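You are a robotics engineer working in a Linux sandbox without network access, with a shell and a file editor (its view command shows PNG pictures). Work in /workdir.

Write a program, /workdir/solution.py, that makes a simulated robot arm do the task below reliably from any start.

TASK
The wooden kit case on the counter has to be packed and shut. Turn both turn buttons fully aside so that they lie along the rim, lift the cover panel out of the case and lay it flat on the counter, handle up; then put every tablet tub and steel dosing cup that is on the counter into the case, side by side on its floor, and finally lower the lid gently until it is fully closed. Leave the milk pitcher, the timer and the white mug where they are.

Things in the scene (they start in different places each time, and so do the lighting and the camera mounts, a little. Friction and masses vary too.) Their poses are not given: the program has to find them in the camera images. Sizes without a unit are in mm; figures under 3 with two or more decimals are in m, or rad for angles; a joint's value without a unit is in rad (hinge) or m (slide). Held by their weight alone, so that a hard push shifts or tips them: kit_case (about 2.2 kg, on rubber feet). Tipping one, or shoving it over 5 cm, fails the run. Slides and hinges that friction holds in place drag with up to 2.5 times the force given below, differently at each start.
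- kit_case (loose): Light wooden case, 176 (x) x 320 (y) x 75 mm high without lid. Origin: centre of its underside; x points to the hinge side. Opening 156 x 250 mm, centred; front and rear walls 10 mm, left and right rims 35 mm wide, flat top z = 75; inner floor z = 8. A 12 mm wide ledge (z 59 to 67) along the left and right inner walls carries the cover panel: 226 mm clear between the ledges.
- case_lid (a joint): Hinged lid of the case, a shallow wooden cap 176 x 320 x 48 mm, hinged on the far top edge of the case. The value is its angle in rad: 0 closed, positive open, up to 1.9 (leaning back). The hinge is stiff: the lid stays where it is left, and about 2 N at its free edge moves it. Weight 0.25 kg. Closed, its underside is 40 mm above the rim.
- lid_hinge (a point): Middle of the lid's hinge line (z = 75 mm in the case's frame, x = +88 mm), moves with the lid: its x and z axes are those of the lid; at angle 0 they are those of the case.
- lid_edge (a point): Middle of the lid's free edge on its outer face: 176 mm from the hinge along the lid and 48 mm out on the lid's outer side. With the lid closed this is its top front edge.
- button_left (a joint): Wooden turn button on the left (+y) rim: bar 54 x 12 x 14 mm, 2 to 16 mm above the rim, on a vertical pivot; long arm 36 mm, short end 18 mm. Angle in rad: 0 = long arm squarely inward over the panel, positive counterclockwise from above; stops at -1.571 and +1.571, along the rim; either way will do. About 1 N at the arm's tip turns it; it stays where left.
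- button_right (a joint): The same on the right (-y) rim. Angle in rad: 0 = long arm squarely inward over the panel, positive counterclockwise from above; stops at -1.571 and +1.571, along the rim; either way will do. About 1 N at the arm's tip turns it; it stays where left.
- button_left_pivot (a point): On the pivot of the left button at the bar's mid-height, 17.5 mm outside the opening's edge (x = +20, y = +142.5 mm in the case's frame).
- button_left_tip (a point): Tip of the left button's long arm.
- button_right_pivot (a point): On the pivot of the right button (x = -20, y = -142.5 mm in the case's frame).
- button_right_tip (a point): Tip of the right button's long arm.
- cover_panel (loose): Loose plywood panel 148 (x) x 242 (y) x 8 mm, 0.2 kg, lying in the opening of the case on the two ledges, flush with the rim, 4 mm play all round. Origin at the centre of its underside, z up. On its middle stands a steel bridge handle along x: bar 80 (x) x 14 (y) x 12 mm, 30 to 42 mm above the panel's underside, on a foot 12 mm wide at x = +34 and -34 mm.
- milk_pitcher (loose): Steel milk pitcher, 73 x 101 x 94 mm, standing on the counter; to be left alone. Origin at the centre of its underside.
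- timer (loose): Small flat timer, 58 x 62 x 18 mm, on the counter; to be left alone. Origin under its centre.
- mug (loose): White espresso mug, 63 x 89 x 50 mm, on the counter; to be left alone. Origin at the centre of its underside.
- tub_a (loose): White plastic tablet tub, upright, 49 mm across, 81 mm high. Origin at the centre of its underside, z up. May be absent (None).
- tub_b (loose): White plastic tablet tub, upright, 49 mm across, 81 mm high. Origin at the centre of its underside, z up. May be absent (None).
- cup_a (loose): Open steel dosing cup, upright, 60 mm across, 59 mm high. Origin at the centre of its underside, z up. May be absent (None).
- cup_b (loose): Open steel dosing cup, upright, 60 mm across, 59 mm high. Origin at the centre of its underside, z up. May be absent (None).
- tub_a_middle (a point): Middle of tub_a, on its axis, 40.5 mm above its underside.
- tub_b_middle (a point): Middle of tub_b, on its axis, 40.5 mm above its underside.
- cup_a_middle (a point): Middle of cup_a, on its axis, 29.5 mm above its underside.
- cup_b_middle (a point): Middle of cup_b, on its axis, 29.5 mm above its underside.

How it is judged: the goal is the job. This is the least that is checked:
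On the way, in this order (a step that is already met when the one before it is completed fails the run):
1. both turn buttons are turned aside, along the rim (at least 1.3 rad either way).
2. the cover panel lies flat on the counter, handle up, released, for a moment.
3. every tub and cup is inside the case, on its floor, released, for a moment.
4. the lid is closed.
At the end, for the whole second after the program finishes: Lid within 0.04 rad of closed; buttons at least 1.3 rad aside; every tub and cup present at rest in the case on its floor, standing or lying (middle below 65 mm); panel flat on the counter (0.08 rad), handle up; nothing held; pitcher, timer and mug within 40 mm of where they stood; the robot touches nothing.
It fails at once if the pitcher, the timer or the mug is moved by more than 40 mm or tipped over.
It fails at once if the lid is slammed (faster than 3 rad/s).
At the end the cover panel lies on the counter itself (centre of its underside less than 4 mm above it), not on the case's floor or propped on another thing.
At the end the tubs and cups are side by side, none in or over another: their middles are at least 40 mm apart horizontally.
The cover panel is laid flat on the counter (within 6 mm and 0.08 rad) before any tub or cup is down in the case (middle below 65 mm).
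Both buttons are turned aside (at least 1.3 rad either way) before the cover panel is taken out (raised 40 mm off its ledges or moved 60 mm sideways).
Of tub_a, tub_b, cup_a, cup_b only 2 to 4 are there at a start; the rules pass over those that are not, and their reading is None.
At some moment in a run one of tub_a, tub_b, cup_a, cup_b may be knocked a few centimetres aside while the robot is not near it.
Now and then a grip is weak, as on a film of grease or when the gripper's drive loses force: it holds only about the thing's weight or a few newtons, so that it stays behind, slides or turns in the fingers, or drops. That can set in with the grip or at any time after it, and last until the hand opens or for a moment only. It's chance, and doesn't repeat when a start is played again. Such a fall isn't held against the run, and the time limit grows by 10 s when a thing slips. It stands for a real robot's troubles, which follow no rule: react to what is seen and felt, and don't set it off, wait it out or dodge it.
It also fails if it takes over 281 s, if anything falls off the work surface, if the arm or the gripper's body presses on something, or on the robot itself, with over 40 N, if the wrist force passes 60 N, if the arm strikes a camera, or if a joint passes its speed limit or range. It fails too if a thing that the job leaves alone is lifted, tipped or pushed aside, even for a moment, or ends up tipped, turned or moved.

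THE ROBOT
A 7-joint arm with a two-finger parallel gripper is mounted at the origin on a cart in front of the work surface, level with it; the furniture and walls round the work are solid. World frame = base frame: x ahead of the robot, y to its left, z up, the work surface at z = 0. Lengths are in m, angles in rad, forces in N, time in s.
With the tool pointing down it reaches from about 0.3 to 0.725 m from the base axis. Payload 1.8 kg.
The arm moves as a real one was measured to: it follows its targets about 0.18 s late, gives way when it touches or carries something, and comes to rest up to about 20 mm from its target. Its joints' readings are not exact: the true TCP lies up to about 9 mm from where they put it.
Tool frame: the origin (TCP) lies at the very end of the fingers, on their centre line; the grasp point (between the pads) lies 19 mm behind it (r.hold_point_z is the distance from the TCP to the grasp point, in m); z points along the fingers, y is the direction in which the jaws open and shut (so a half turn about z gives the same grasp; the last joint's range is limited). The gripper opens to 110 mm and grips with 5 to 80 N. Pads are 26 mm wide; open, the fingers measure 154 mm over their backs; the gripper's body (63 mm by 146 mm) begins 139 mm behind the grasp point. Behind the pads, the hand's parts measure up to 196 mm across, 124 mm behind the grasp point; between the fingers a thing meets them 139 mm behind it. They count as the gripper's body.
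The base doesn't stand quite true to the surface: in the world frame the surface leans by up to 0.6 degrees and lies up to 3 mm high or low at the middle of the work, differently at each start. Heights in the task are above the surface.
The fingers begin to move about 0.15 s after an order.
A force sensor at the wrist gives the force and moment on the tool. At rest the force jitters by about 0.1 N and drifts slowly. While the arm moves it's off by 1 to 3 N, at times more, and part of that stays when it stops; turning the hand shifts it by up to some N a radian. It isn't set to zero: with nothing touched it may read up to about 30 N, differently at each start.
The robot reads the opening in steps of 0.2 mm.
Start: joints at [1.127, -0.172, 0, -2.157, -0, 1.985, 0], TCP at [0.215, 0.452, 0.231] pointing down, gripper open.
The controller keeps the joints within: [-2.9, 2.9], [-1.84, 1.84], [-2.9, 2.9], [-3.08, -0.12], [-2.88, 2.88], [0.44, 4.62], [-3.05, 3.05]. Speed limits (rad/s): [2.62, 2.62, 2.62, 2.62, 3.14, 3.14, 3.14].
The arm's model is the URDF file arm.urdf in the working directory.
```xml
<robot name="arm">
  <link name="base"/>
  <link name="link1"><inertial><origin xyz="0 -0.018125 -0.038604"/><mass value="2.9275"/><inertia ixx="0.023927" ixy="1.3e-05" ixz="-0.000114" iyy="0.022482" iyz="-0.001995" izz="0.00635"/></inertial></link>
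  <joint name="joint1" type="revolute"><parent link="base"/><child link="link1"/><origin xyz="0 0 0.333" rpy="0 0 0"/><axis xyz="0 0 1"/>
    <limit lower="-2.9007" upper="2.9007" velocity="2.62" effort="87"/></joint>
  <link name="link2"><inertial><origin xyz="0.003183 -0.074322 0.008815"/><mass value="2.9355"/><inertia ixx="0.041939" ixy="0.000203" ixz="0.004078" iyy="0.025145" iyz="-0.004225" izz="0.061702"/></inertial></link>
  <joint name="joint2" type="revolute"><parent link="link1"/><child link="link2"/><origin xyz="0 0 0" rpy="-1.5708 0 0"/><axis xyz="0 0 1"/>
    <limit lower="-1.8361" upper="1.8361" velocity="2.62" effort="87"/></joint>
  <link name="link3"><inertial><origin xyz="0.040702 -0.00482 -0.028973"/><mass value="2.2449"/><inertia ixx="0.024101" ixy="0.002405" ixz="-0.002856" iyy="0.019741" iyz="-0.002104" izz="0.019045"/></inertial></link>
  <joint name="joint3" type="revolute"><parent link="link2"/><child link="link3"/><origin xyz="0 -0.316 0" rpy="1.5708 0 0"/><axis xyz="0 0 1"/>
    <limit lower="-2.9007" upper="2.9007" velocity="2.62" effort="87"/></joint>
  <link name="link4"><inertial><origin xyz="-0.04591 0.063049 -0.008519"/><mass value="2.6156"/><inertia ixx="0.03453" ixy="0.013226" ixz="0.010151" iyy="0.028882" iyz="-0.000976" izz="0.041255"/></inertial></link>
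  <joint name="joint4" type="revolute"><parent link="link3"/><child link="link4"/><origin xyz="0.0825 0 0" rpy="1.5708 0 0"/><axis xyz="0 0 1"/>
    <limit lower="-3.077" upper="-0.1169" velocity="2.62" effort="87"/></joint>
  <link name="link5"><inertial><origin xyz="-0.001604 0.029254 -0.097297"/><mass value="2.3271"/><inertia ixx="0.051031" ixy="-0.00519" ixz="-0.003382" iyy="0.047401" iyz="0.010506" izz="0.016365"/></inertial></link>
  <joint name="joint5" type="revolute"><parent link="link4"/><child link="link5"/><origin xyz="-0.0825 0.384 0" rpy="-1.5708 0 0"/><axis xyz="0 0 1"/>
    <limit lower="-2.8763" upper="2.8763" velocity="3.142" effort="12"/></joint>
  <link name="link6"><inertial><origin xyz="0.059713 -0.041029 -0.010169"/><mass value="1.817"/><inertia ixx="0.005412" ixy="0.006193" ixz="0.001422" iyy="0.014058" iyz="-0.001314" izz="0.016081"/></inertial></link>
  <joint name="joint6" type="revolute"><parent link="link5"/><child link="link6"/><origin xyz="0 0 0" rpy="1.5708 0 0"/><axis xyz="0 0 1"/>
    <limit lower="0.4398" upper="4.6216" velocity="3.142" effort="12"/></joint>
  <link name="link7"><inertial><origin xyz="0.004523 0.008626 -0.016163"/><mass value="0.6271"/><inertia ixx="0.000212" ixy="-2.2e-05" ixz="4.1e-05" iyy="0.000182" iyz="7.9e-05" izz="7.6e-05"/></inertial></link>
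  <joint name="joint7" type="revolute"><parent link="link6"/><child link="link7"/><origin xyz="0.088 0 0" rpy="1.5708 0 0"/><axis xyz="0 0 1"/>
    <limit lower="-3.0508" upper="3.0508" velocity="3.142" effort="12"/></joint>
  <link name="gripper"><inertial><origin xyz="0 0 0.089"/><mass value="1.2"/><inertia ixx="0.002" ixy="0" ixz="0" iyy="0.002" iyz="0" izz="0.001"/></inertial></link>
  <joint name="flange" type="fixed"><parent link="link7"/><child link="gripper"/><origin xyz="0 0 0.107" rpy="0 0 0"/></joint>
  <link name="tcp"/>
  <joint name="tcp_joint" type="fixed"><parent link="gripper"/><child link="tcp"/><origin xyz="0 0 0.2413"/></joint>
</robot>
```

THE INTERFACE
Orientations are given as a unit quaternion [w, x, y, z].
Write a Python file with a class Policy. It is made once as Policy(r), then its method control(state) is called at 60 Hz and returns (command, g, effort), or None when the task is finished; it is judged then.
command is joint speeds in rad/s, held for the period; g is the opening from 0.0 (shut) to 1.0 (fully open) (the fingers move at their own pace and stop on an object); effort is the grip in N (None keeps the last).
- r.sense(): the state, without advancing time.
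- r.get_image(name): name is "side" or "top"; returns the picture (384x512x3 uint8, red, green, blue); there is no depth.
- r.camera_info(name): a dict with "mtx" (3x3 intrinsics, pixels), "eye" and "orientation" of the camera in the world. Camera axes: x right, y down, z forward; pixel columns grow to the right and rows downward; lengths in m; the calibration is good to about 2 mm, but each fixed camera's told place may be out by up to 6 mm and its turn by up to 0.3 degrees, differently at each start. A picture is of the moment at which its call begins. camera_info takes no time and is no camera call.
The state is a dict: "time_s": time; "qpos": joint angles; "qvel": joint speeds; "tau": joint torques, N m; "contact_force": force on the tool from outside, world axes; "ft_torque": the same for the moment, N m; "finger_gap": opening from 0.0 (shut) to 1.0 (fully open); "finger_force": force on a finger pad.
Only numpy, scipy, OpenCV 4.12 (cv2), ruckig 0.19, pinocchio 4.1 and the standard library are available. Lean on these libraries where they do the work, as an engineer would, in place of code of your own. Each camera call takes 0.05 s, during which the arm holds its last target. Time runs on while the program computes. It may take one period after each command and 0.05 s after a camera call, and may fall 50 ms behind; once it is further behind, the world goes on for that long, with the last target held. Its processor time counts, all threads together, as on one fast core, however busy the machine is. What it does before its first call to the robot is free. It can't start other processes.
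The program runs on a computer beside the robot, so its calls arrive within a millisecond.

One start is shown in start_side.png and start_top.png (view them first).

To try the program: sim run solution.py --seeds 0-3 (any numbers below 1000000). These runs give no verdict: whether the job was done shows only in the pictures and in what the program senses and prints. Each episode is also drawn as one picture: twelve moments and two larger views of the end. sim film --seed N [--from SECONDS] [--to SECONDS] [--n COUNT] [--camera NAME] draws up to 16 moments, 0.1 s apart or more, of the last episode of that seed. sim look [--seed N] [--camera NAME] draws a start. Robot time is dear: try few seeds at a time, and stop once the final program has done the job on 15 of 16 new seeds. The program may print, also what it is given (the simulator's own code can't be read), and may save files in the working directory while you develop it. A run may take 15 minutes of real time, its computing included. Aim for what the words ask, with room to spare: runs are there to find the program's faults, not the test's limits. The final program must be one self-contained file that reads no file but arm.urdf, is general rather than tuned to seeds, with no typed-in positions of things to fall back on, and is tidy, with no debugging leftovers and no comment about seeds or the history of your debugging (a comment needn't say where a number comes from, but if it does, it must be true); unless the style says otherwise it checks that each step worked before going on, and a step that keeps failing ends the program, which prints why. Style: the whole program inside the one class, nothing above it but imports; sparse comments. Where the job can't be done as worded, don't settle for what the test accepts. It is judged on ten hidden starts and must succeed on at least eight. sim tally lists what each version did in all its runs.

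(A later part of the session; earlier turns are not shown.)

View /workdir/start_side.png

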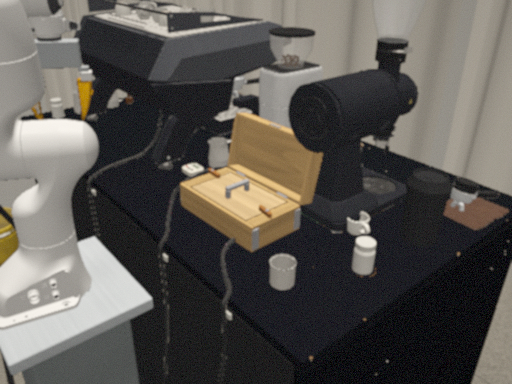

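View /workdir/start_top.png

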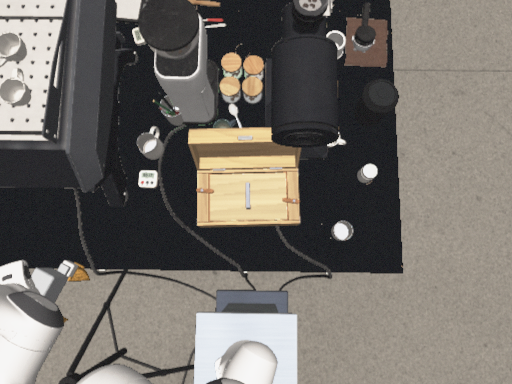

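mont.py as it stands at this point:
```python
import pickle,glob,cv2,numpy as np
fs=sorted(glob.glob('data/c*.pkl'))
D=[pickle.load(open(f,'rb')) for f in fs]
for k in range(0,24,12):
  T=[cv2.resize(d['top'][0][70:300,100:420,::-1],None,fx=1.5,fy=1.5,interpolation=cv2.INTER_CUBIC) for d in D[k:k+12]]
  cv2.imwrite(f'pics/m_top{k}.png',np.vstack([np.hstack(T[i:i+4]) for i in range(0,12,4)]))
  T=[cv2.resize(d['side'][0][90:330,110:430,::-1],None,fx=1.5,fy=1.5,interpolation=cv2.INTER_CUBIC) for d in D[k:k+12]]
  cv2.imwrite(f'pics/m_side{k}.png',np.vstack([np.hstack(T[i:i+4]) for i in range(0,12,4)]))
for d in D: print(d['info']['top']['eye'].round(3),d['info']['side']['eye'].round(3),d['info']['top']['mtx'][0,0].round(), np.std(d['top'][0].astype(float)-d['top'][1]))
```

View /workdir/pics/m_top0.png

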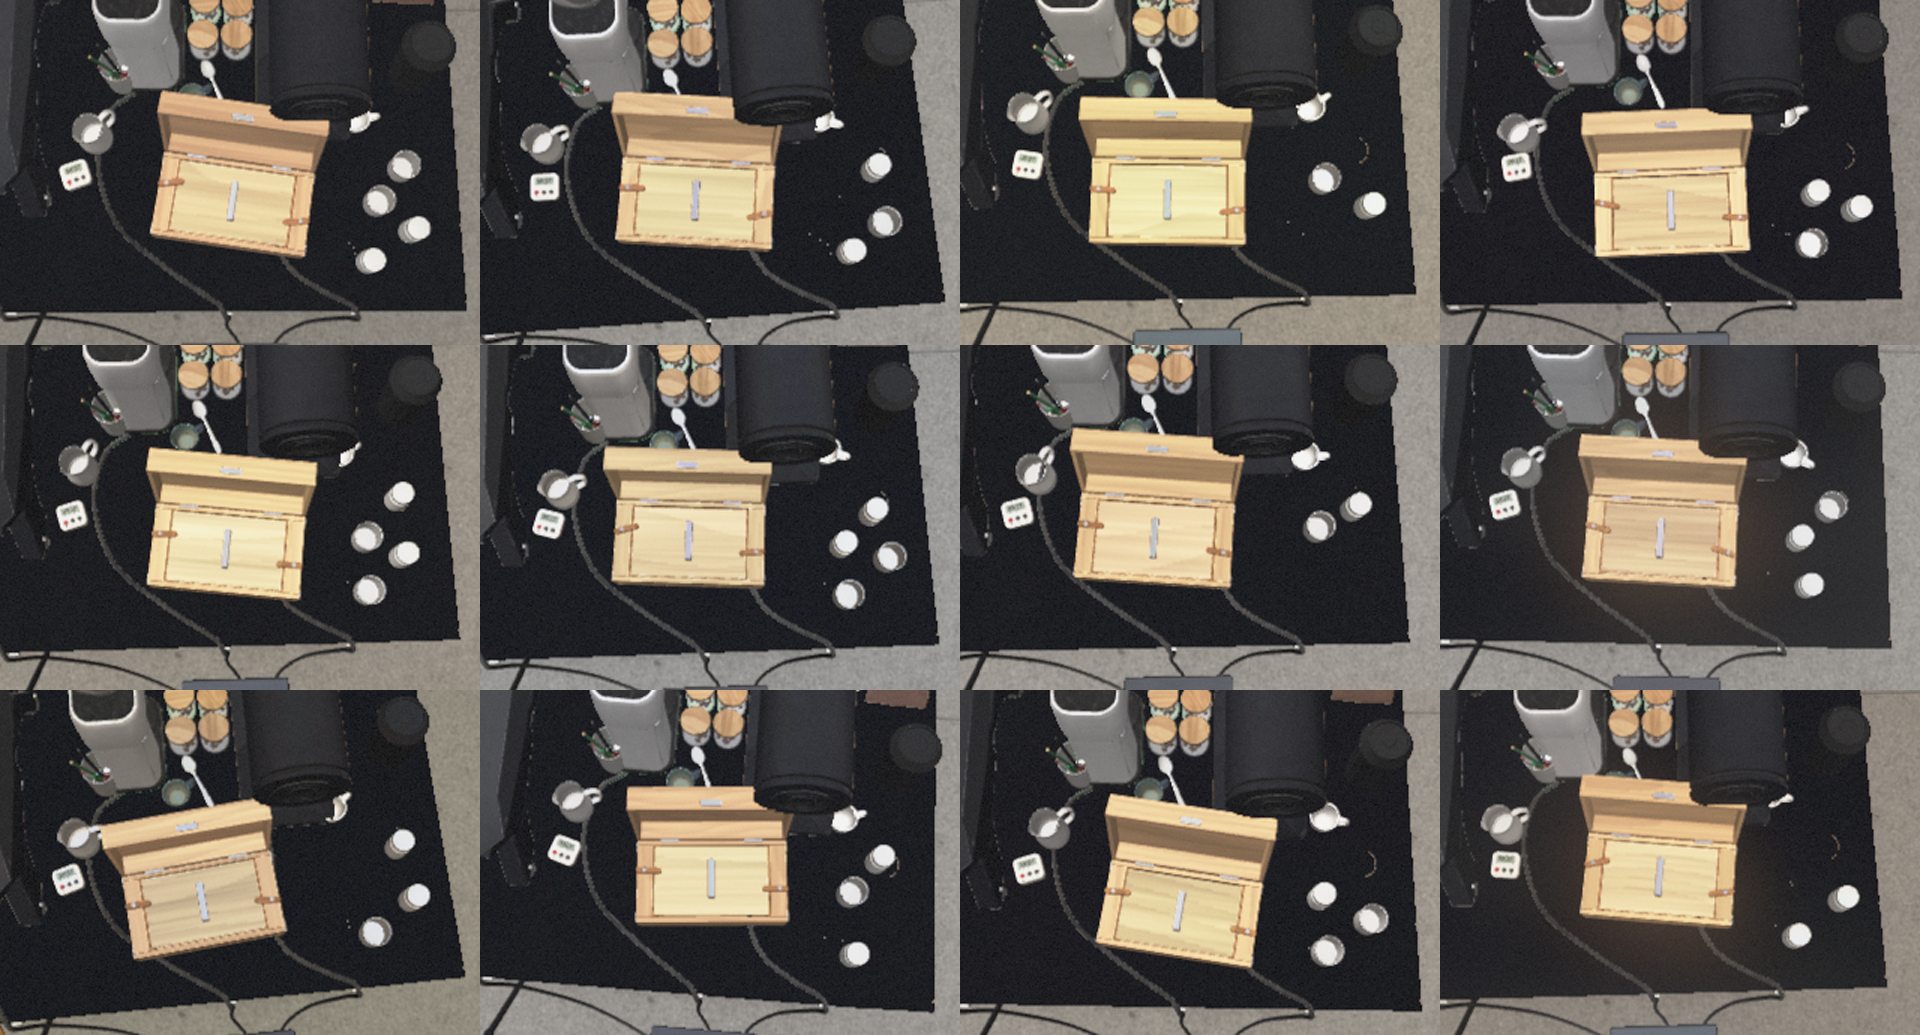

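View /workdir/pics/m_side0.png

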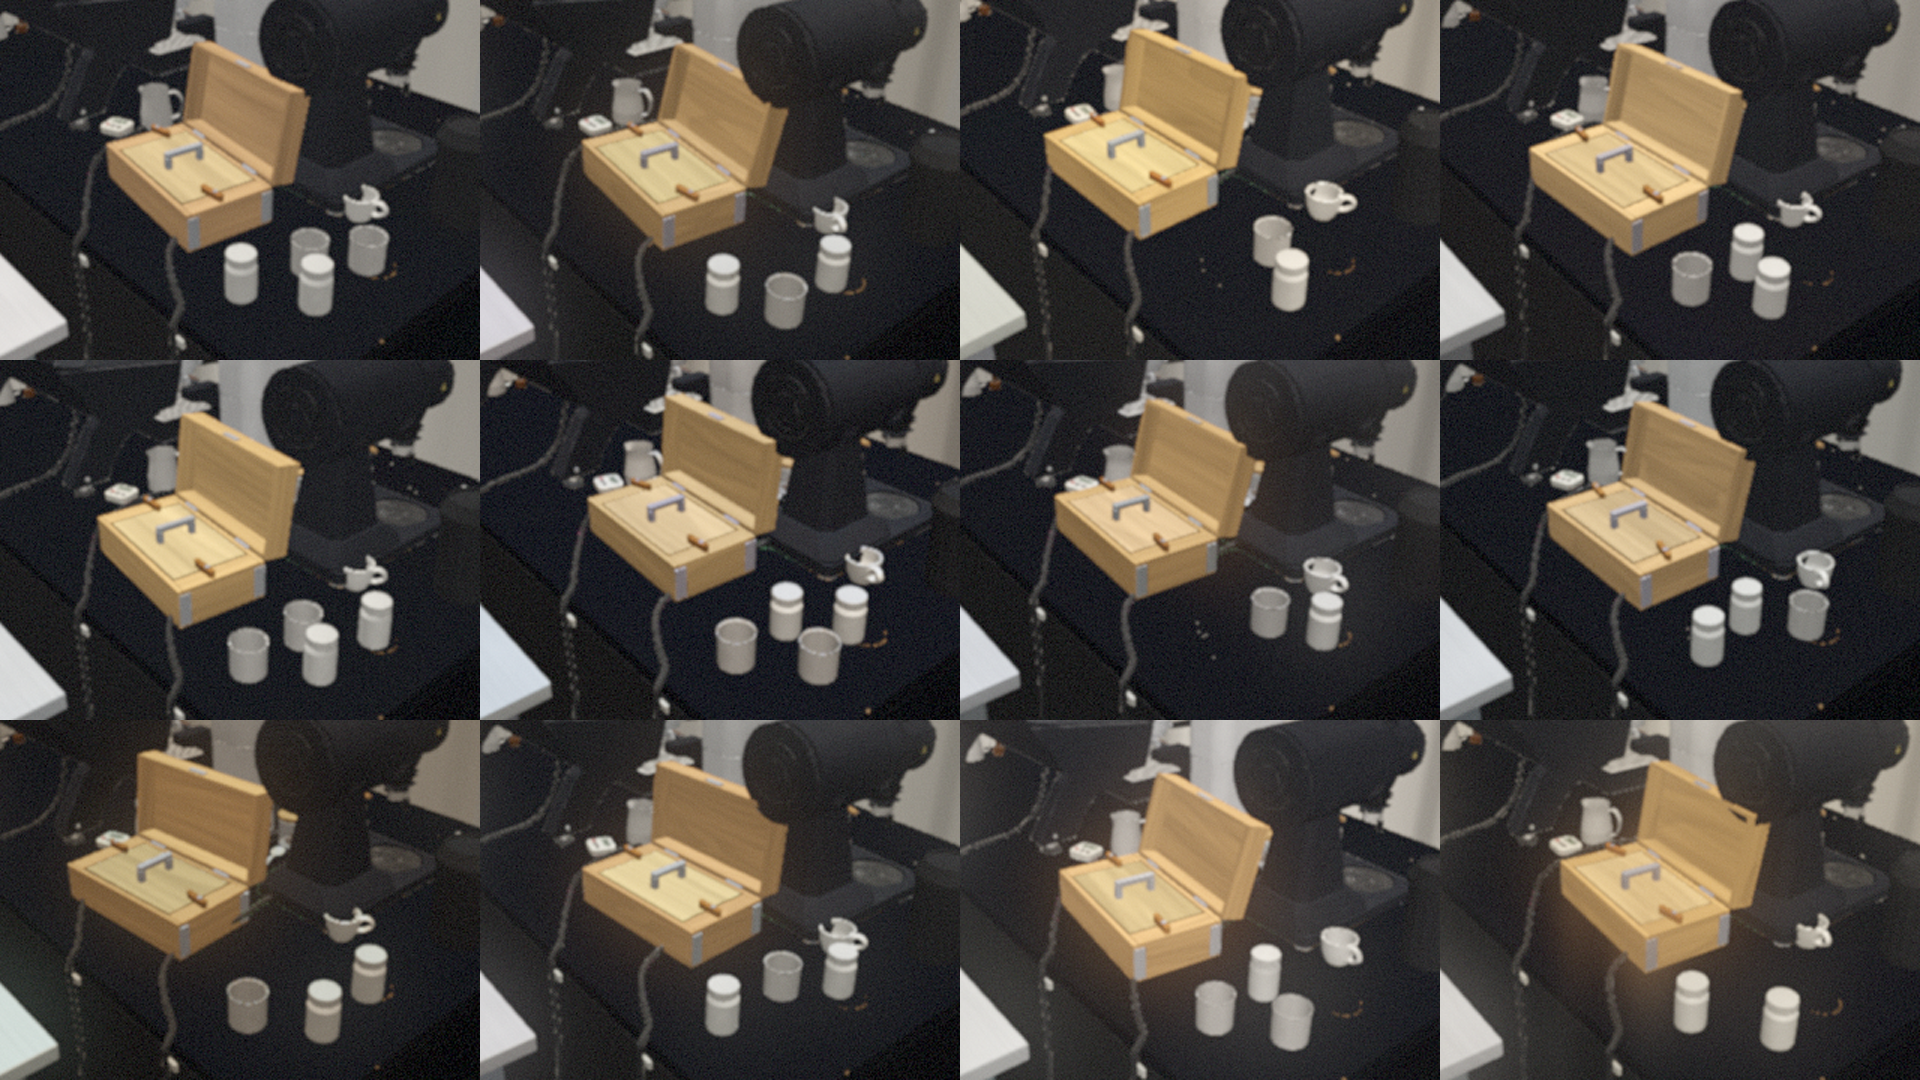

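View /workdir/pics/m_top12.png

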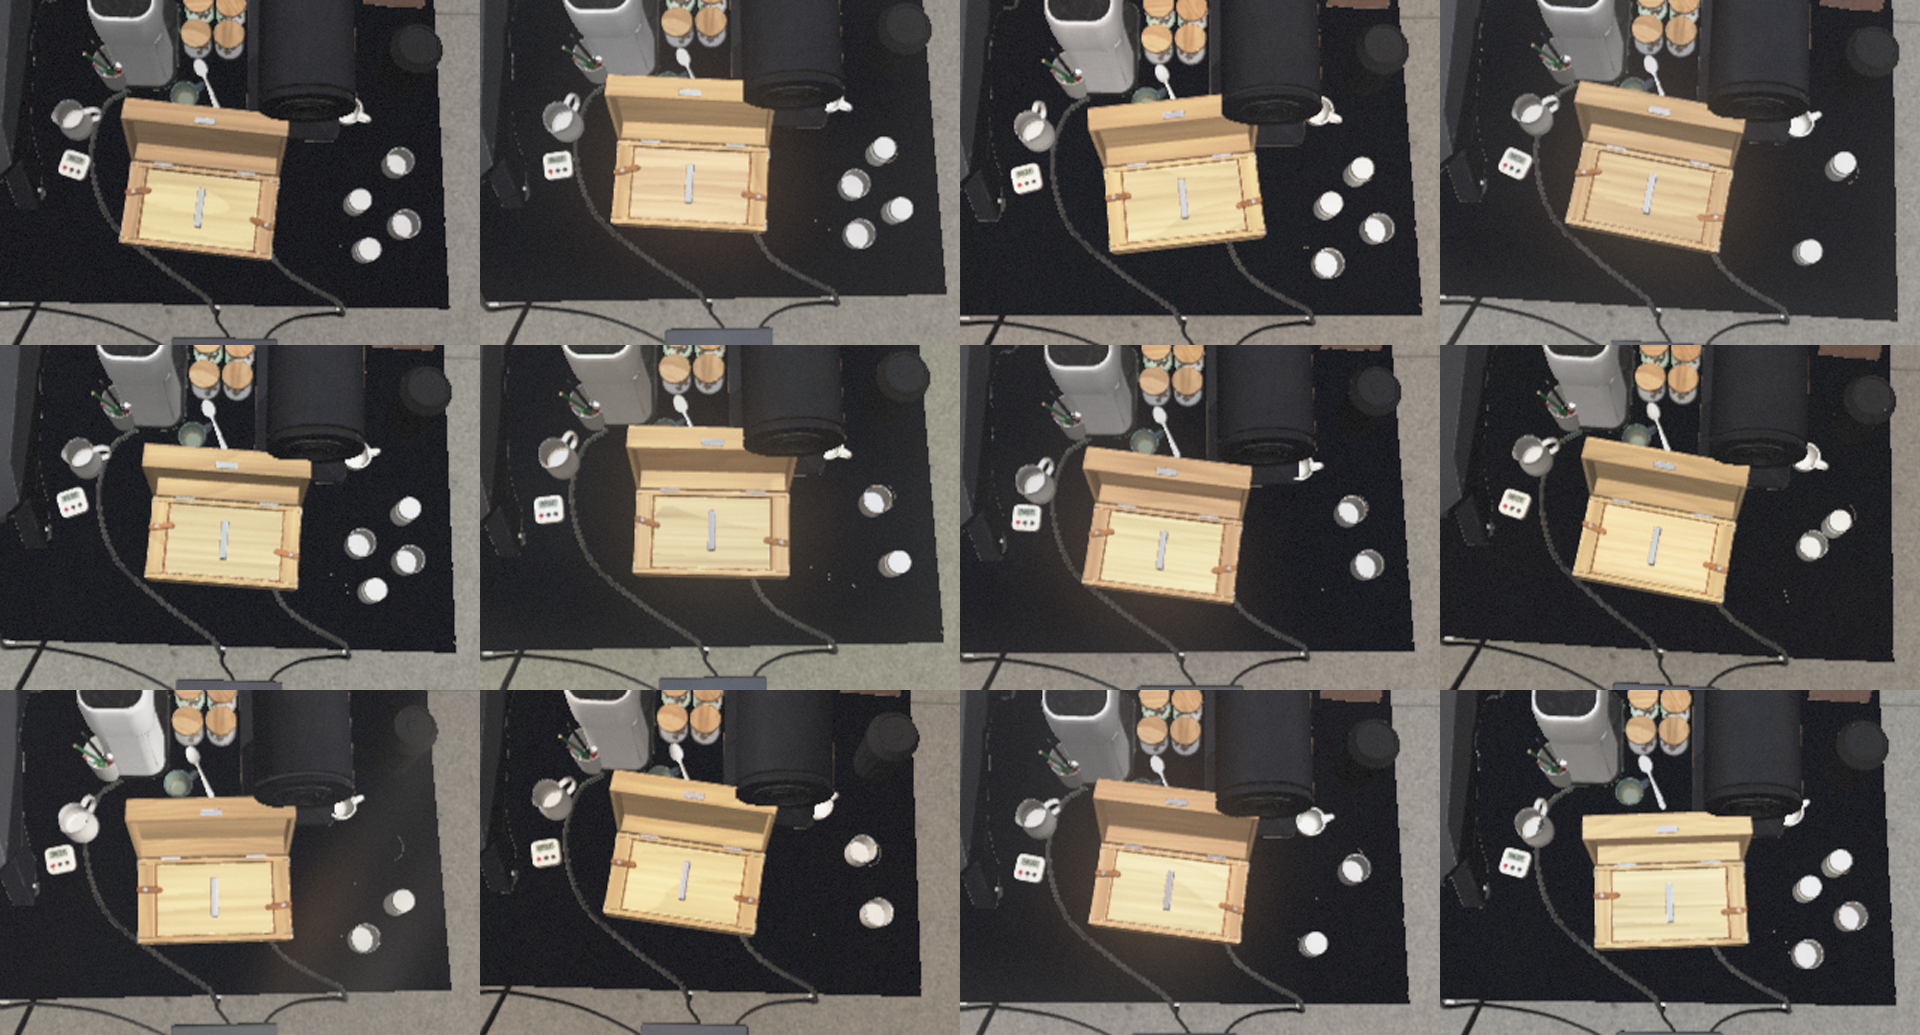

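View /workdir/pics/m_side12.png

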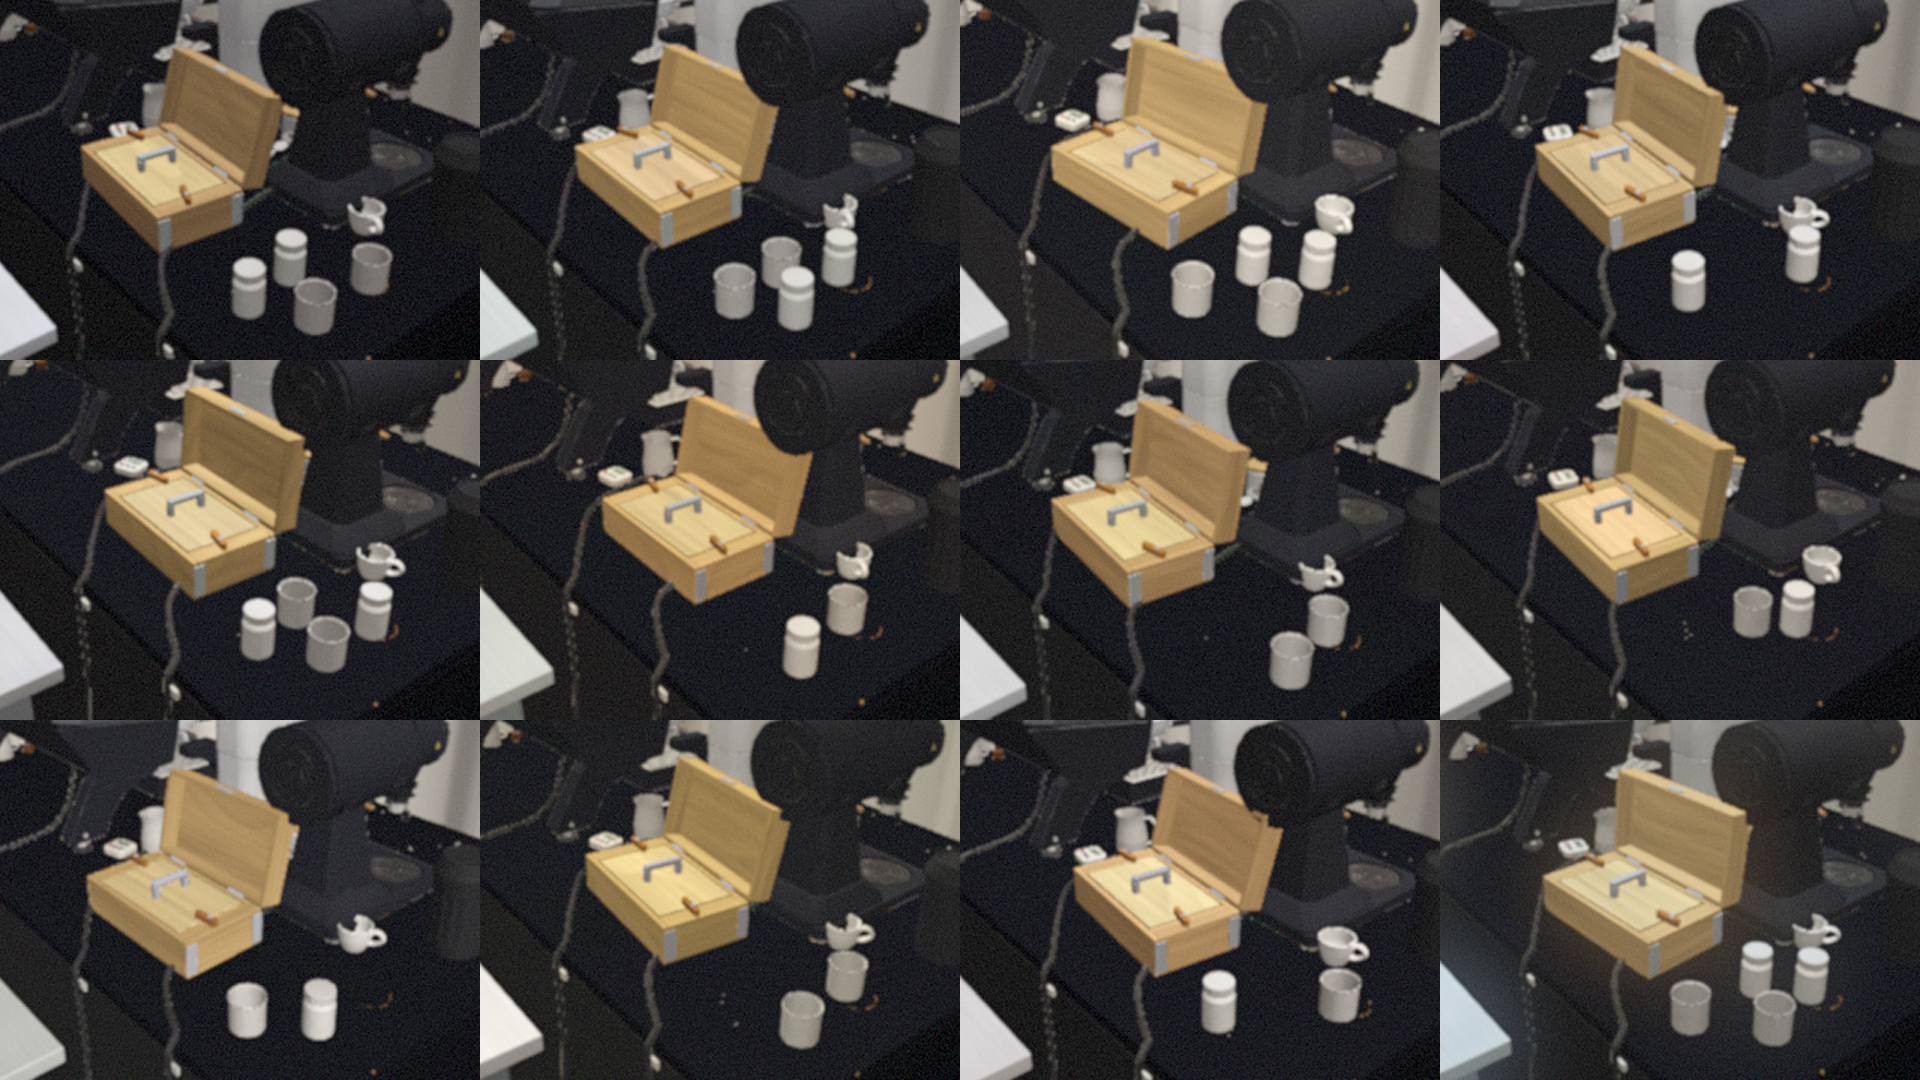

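```bash
cd /workdir; cat > util.py <<'E'
import pickle,glob,cv2,numpy as np
from scipy.spatial.transform import Rotation as Rot
def load(p='data/c*.pkl'): return [pickle.load(open(f,'rb')) for f in sorted(glob.glob(p))]
def proj(info,P):
    R=Rot.from_quat(info['orientation'],scalar_first=True).as_matrix()
    c=(np.asarray(P,float)-info['eye'])@R
    u=c@info['mtx'].T
    return u[...,:2]/u[...,2:]
def ortho(img,info,z,x0=.15,x1=.95,y0=-.55,y1=.6,res=.001,grid=True):
    X,Y=np.meshgrid(np.arange(x1,x0,-res),np.arange(y1,y0,-res),indexing='ij')
    u=proj(info,np.stack([X,Y,np.full_like(X,z)],-1)).astype(np.float32)
    o=cv2.remap(np.clip(img,0,255).astype(np.uint8),u[...,0],u[...,1],cv2.INTER_CUBIC)[...,::-1].copy()
    if grid:
      for x in np.arange(np.ceil(x0*10)/10,x1,.1):
        r=int((x1-x)/res); o[r,::4]=(0,255,0); cv2.putText(o,f'{x:.1f}',(2,r),0,.5,(0,255,255))
      for y in np.arange(np.ceil(y0*10)/10,y1,.1):
        c=int((y1-y)/res); o[::4,c]=(0,255,0); cv2.putText(o,f'{y:.1f}',(c,12),0,.5,(0,255,255))
    return o
E
python3 -c "
from util import *
D=load();d=D[0]
g=lambda n:255*(np.mean(d[n],0)/255)**.6
cv2.imwrite('pics/a.png',ortho(g('top'),d['info']['top'],0))
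cv2.imwrite('pics/b.png',cv2.resize(g('side')[...,::-1].astype(np.uint8),None,fx=3,fy=3,interpolation=cv2.INTER_CUBIC))
cv2.imwrite('pics/c.png',np.hstack([cv2.resize(np.mean(d['top'],0)[110:260,180:400,::-1].astype(np.uint8),None,fx=5,fy=5,interpolation=cv2.INTER_NEAREST),cv2.resize(np.mean(d['side'],0)[110:260,170:320,::-1].astype(np.uint8),None,fx=5,fy=5,interpolation=cv2.INTER_NEAREST)]))
"
```

View /workdir/pics/a.png

View /workdir/pics/b.png

View /workdir/pics/c.png

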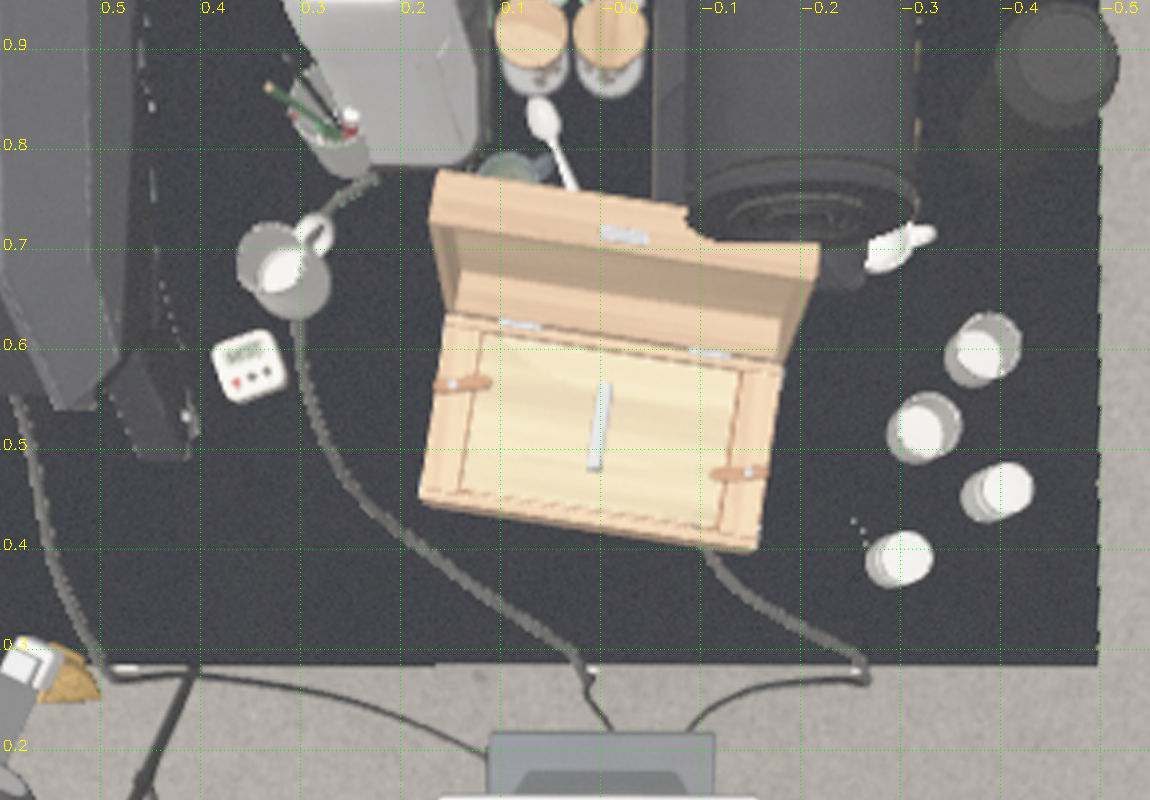

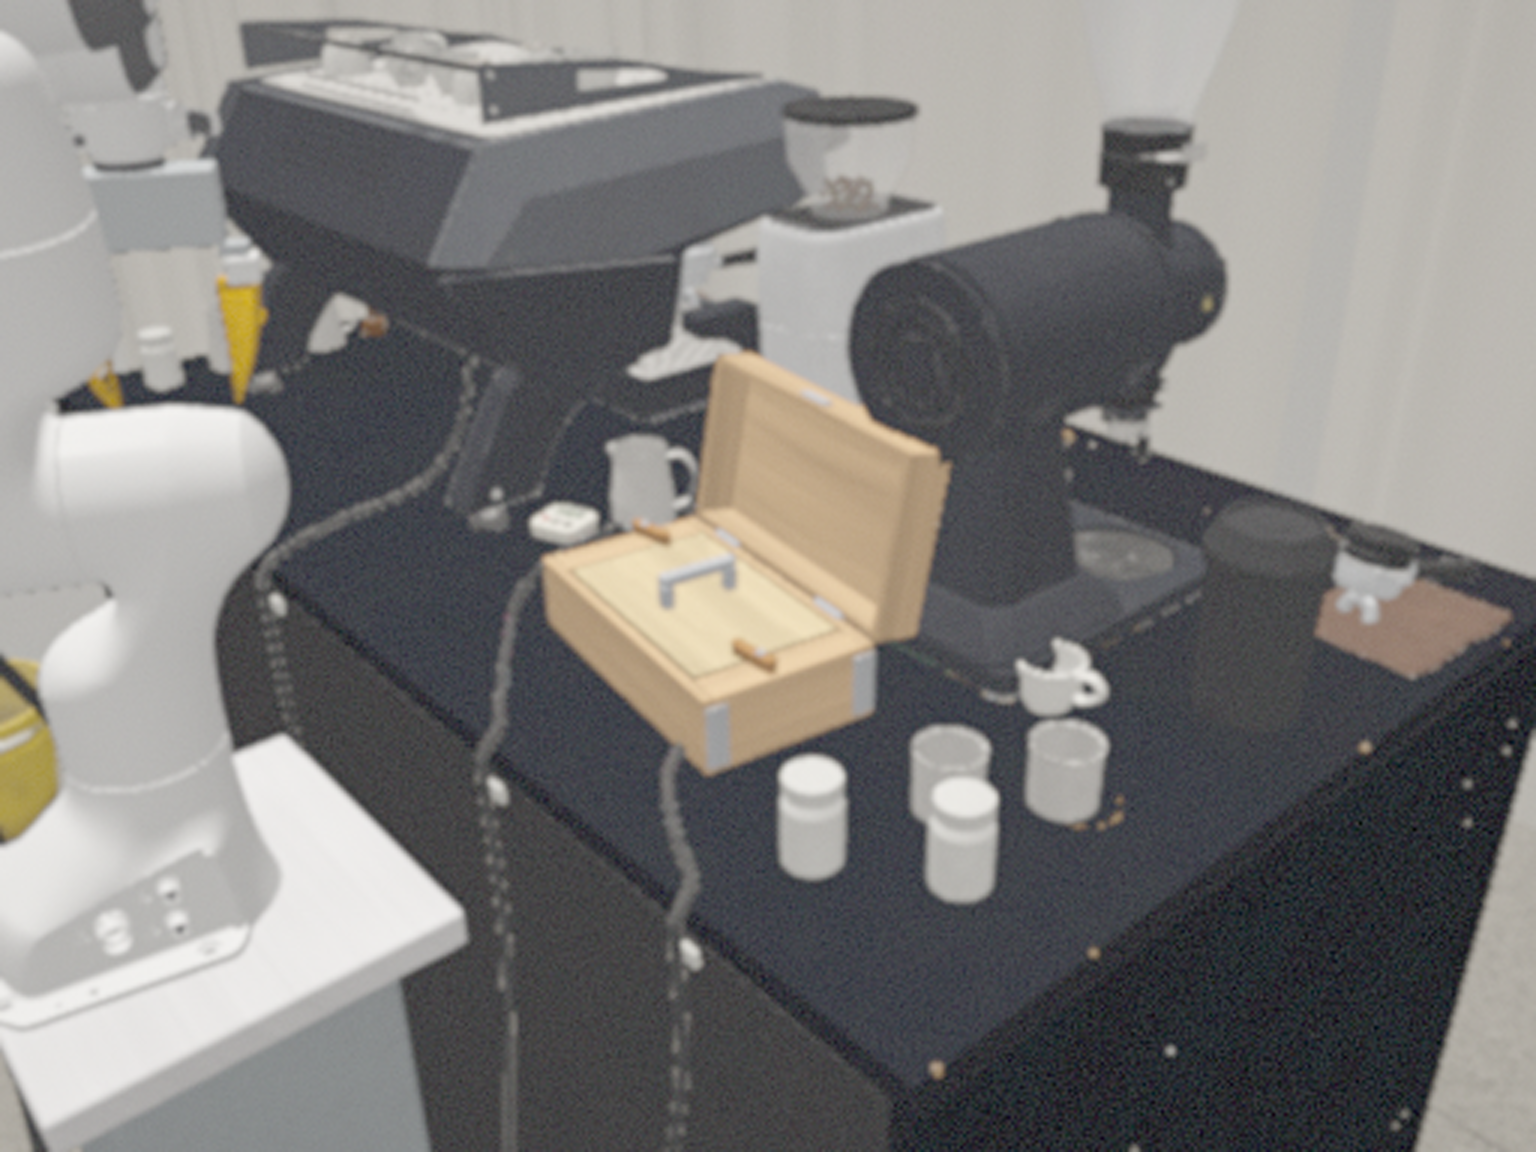

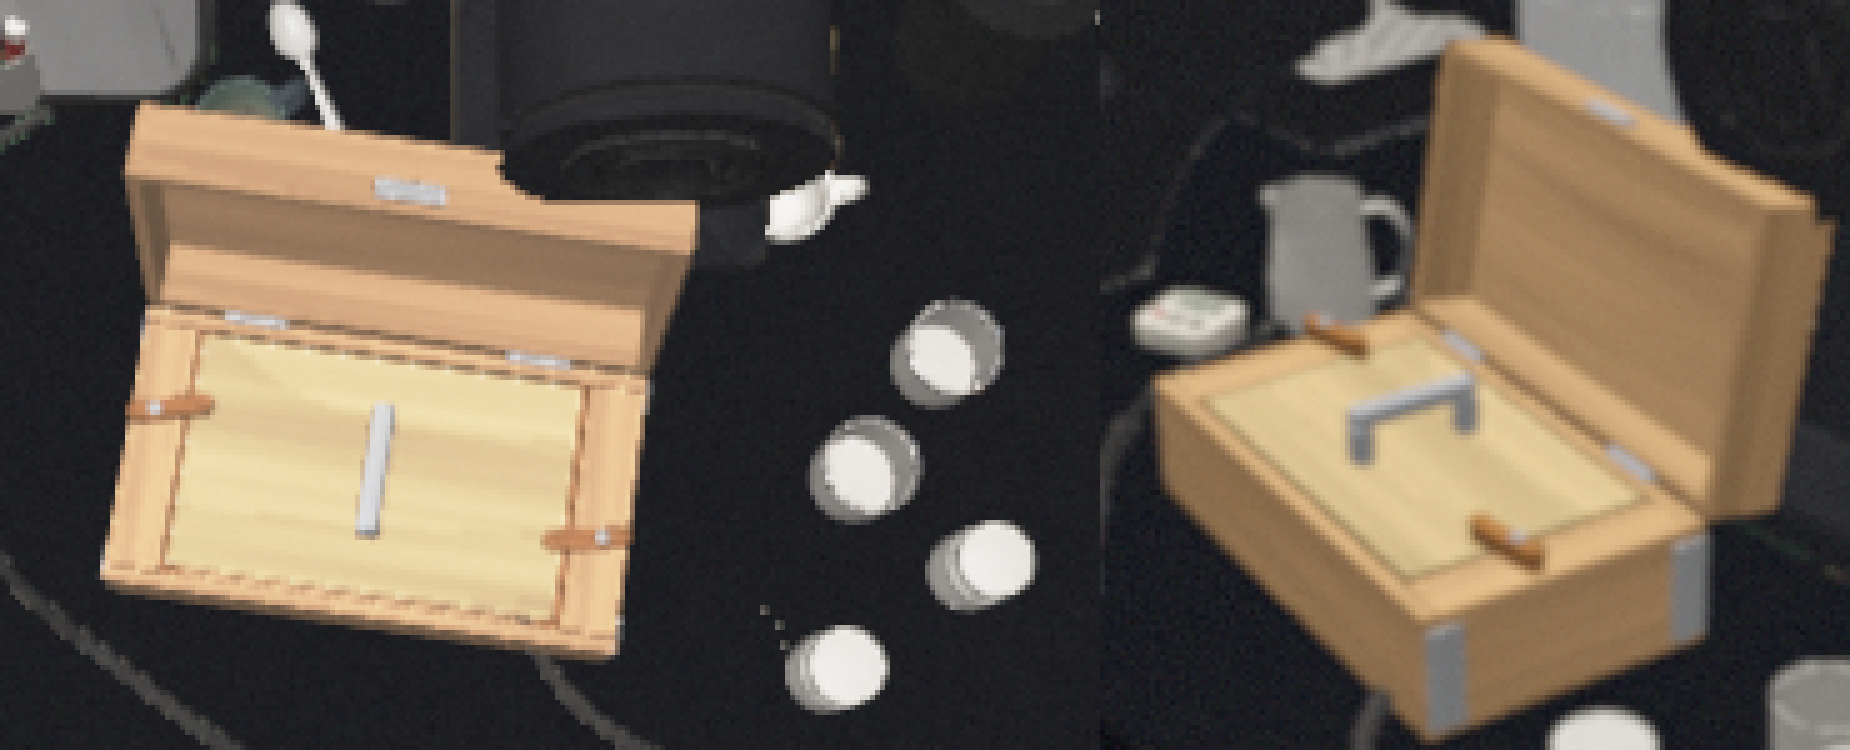

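```bash
cd /workdir; cat > tri.py <<'E'
from util import *
D=load();d=D[0]
def ray(i,u):
    R=Rot.from_quat(i['orientation'],scalar_first=True).as_matrix()
    v=R@np.linalg.solve(i['mtx'],[*u,1]);return i['eye'],v/np.linalg.norm(v)
def tri(pt,us):
    ut=proj(d['info']['top'],[*pt,0]);A=0;b=0
    for n,u in(('top',ut),('side',np.array(us)/3)):
        e,v=ray(d['info'][n],u);M=np.eye(3)-np.outer(v,v);A=A+M;b=b+M@e
    p=np.linalg.solve(A,b);return p.round(3),np.linalg.norm(M@(p-e)).round(3)
print('grinder face',tri((.735,-.205),(915,345)))
print('machine low corner',tri((.54,.51),(432,265)))
print('machine leg',tri((.49,.415),(470,520)))
cv2.imwrite('pics/a.png',cv2.resize((255*(np.mean(d['top'],0)/255)**.6)[...,::-1].astype(np.uint8),None,fx=3,fy=3,interpolation=cv2.INTER_CUBIC))
E
python3 tri.py
cat > exp1.py <<'E'
import numpy as np, pickle, pinocchio as pin
from scipy.spatial.transform import Rotation as Rot
class Policy:
    def __init__(s,r):
        s.r=r; s.m=pin.buildModelFromUrdf('arm.urdf'); s.d=s.m.createData(); s.f=s.m.getFrameId('tcp')
        s.g=s.run(); s.log=[]; s.im=[]; s.grip=1.
    def fk(s,q):
        pin.framesForwardKinematics(s.m,s.d,q); T=s.d.oMf[s.f]; return T.translation.copy(),T.rotation.copy()
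    def ik(s,p,R,q):
        q=q.copy()
        for _ in range(30):
            a,B=s.fk(q); e=np.r_[p-a,pin.log3(R@B.T),-q[2]]
            J=np.vstack([pin.computeFrameJacobian(s.m,s.d,q,s.f,pin.LOCAL_WORLD_ALIGNED),np.eye(7)[2]])
            q+=np.linalg.solve(J.T@J+1e-5*np.eye(7),J.T@e)
            if abs(e).max()<1e-5:break
        return q
    def control(s,st):
        s.st=st
        try: v=next(s.g)
        except StopIteration:
            pickle.dump((s.log,s.im,{n:s.r.camera_info(n) for n in('top','side')}),open('data/exp1.pkl','wb')); return None
        s.log.append((dict(st),s.q.copy())); s.q=s.q+v/60
        return v,s.grip,30
    def go(s,p,T,yaw=0,w=1.2,lin=False):
        R=Rot.from_euler('z',yaw).as_matrix()@np.diag([1.,-1,-1]); p0,R0=s.fk(s.q); p=np.array(p); w3=pin.log3(R@R0.T)
        n=int(T*60)
        for i in range(1,n+1):
            u=i/n; u=u if lin else u**3*(10-15*u+6*u*u)
            yield (s.ik(p0+(p-p0)*u,pin.exp3(w3*u)@R0,s.q)-s.q)*60
        for i in range(int(w*60)): yield np.zeros(7)
    def snap(s):
        s.im.append((s.st['qpos'],s.st['finger_gap'],{n:np.mean([s.r.get_image(n) for _ in range(3)],0) for n in('top','side')}))
    def run(s):
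        s.q=s.st['qpos'].copy()
        yield from s.go([.25,.35,.25],1.5,1.127)
        yield from s.go([.40,.1,.25],2); s.snap()
        yield from s.go([.36,-.2,.15],2); s.snap()
        s.grip=0
        yield from s.go([.36,-.2,.15],.5); s.snap()
        yield from s.go([.36,-.2,.15],2,yaw=1.0); s.snap()
        yield from s.go([.36,-.2,.15],2,yaw=-.5); s.snap()
        yield from s.go([.48,0.06,.16],2); s.snap()
        yield from s.go([.48,0.06,.13],2,lin=True)
        yield from s.go([.45,0.06,.13],2,lin=True)
        yield from s.go([.48,0.06,.13],2,lin=True)
        yield from s.go([.48,0.09,.13],2,lin=True)
        yield from s.go([.48,0.06,.13],2,lin=True)
        p0,_=s.fk(s.q); F0=s.st['contact_force'][2]
        for v in s.go([.48,0.06,.03],6,lin=True):
            yield v
            if s.st['contact_force'][2]-F0>15: break
        for i in range(60): yield np.zeros(7)
        s.snap()
        yield from s.go([.48,0.06,.2],2)
E
sim run exp1.py --seeds 0
```

View /workdir/pics/a.png

```text
grinder face (array([ 0.629, -0.157,  0.329]), np.float64(0.004))
machine low corner (array([0.479, 0.391, 0.323]), np.float64(0.006))
machine leg (array([0.487, 0.409, 0.02 ]), np.float64(0.0))
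seed 0: stopped at 46.98 s: the program stopped with an error, or used up its computing time (46.98 s)
  peaks (forces smoothed over 0.04 s; joint_speed as a share of its limit): {'wrist_N': 17.52, 'joint_speed': 0.44}
  printed:
    Traceback (most recent call last):
      File "/workdir/exp1.py", line 19, in control
        try: v=next(s.g)
               ~~~~^^^^^
    StopIteration
    
    During handling of the above exception, another exception occurred:
    
    Traceback (most recent call last):
      File "/workdir/exp1.py", line 21, in control
        pickle.dump((s.log,s.im,{n:s.r.camera_info(n) for n in('top','side')}),open('data/exp1.pkl','wb')); return None
        ~~~~~~~~~~~^^^^^^^^^^^^^^^^^^^^^^^^^^^^^^^^^^^^^^^^^^^^^^^^^^^^^^^^^^^^^^^^^^^^^^^^^^^^^^^^^^^^^^^
    OSError: [Errno 27] File too large
seed 0 drawn, picture: /workdir/pics/film_25_0.png
1 run
```

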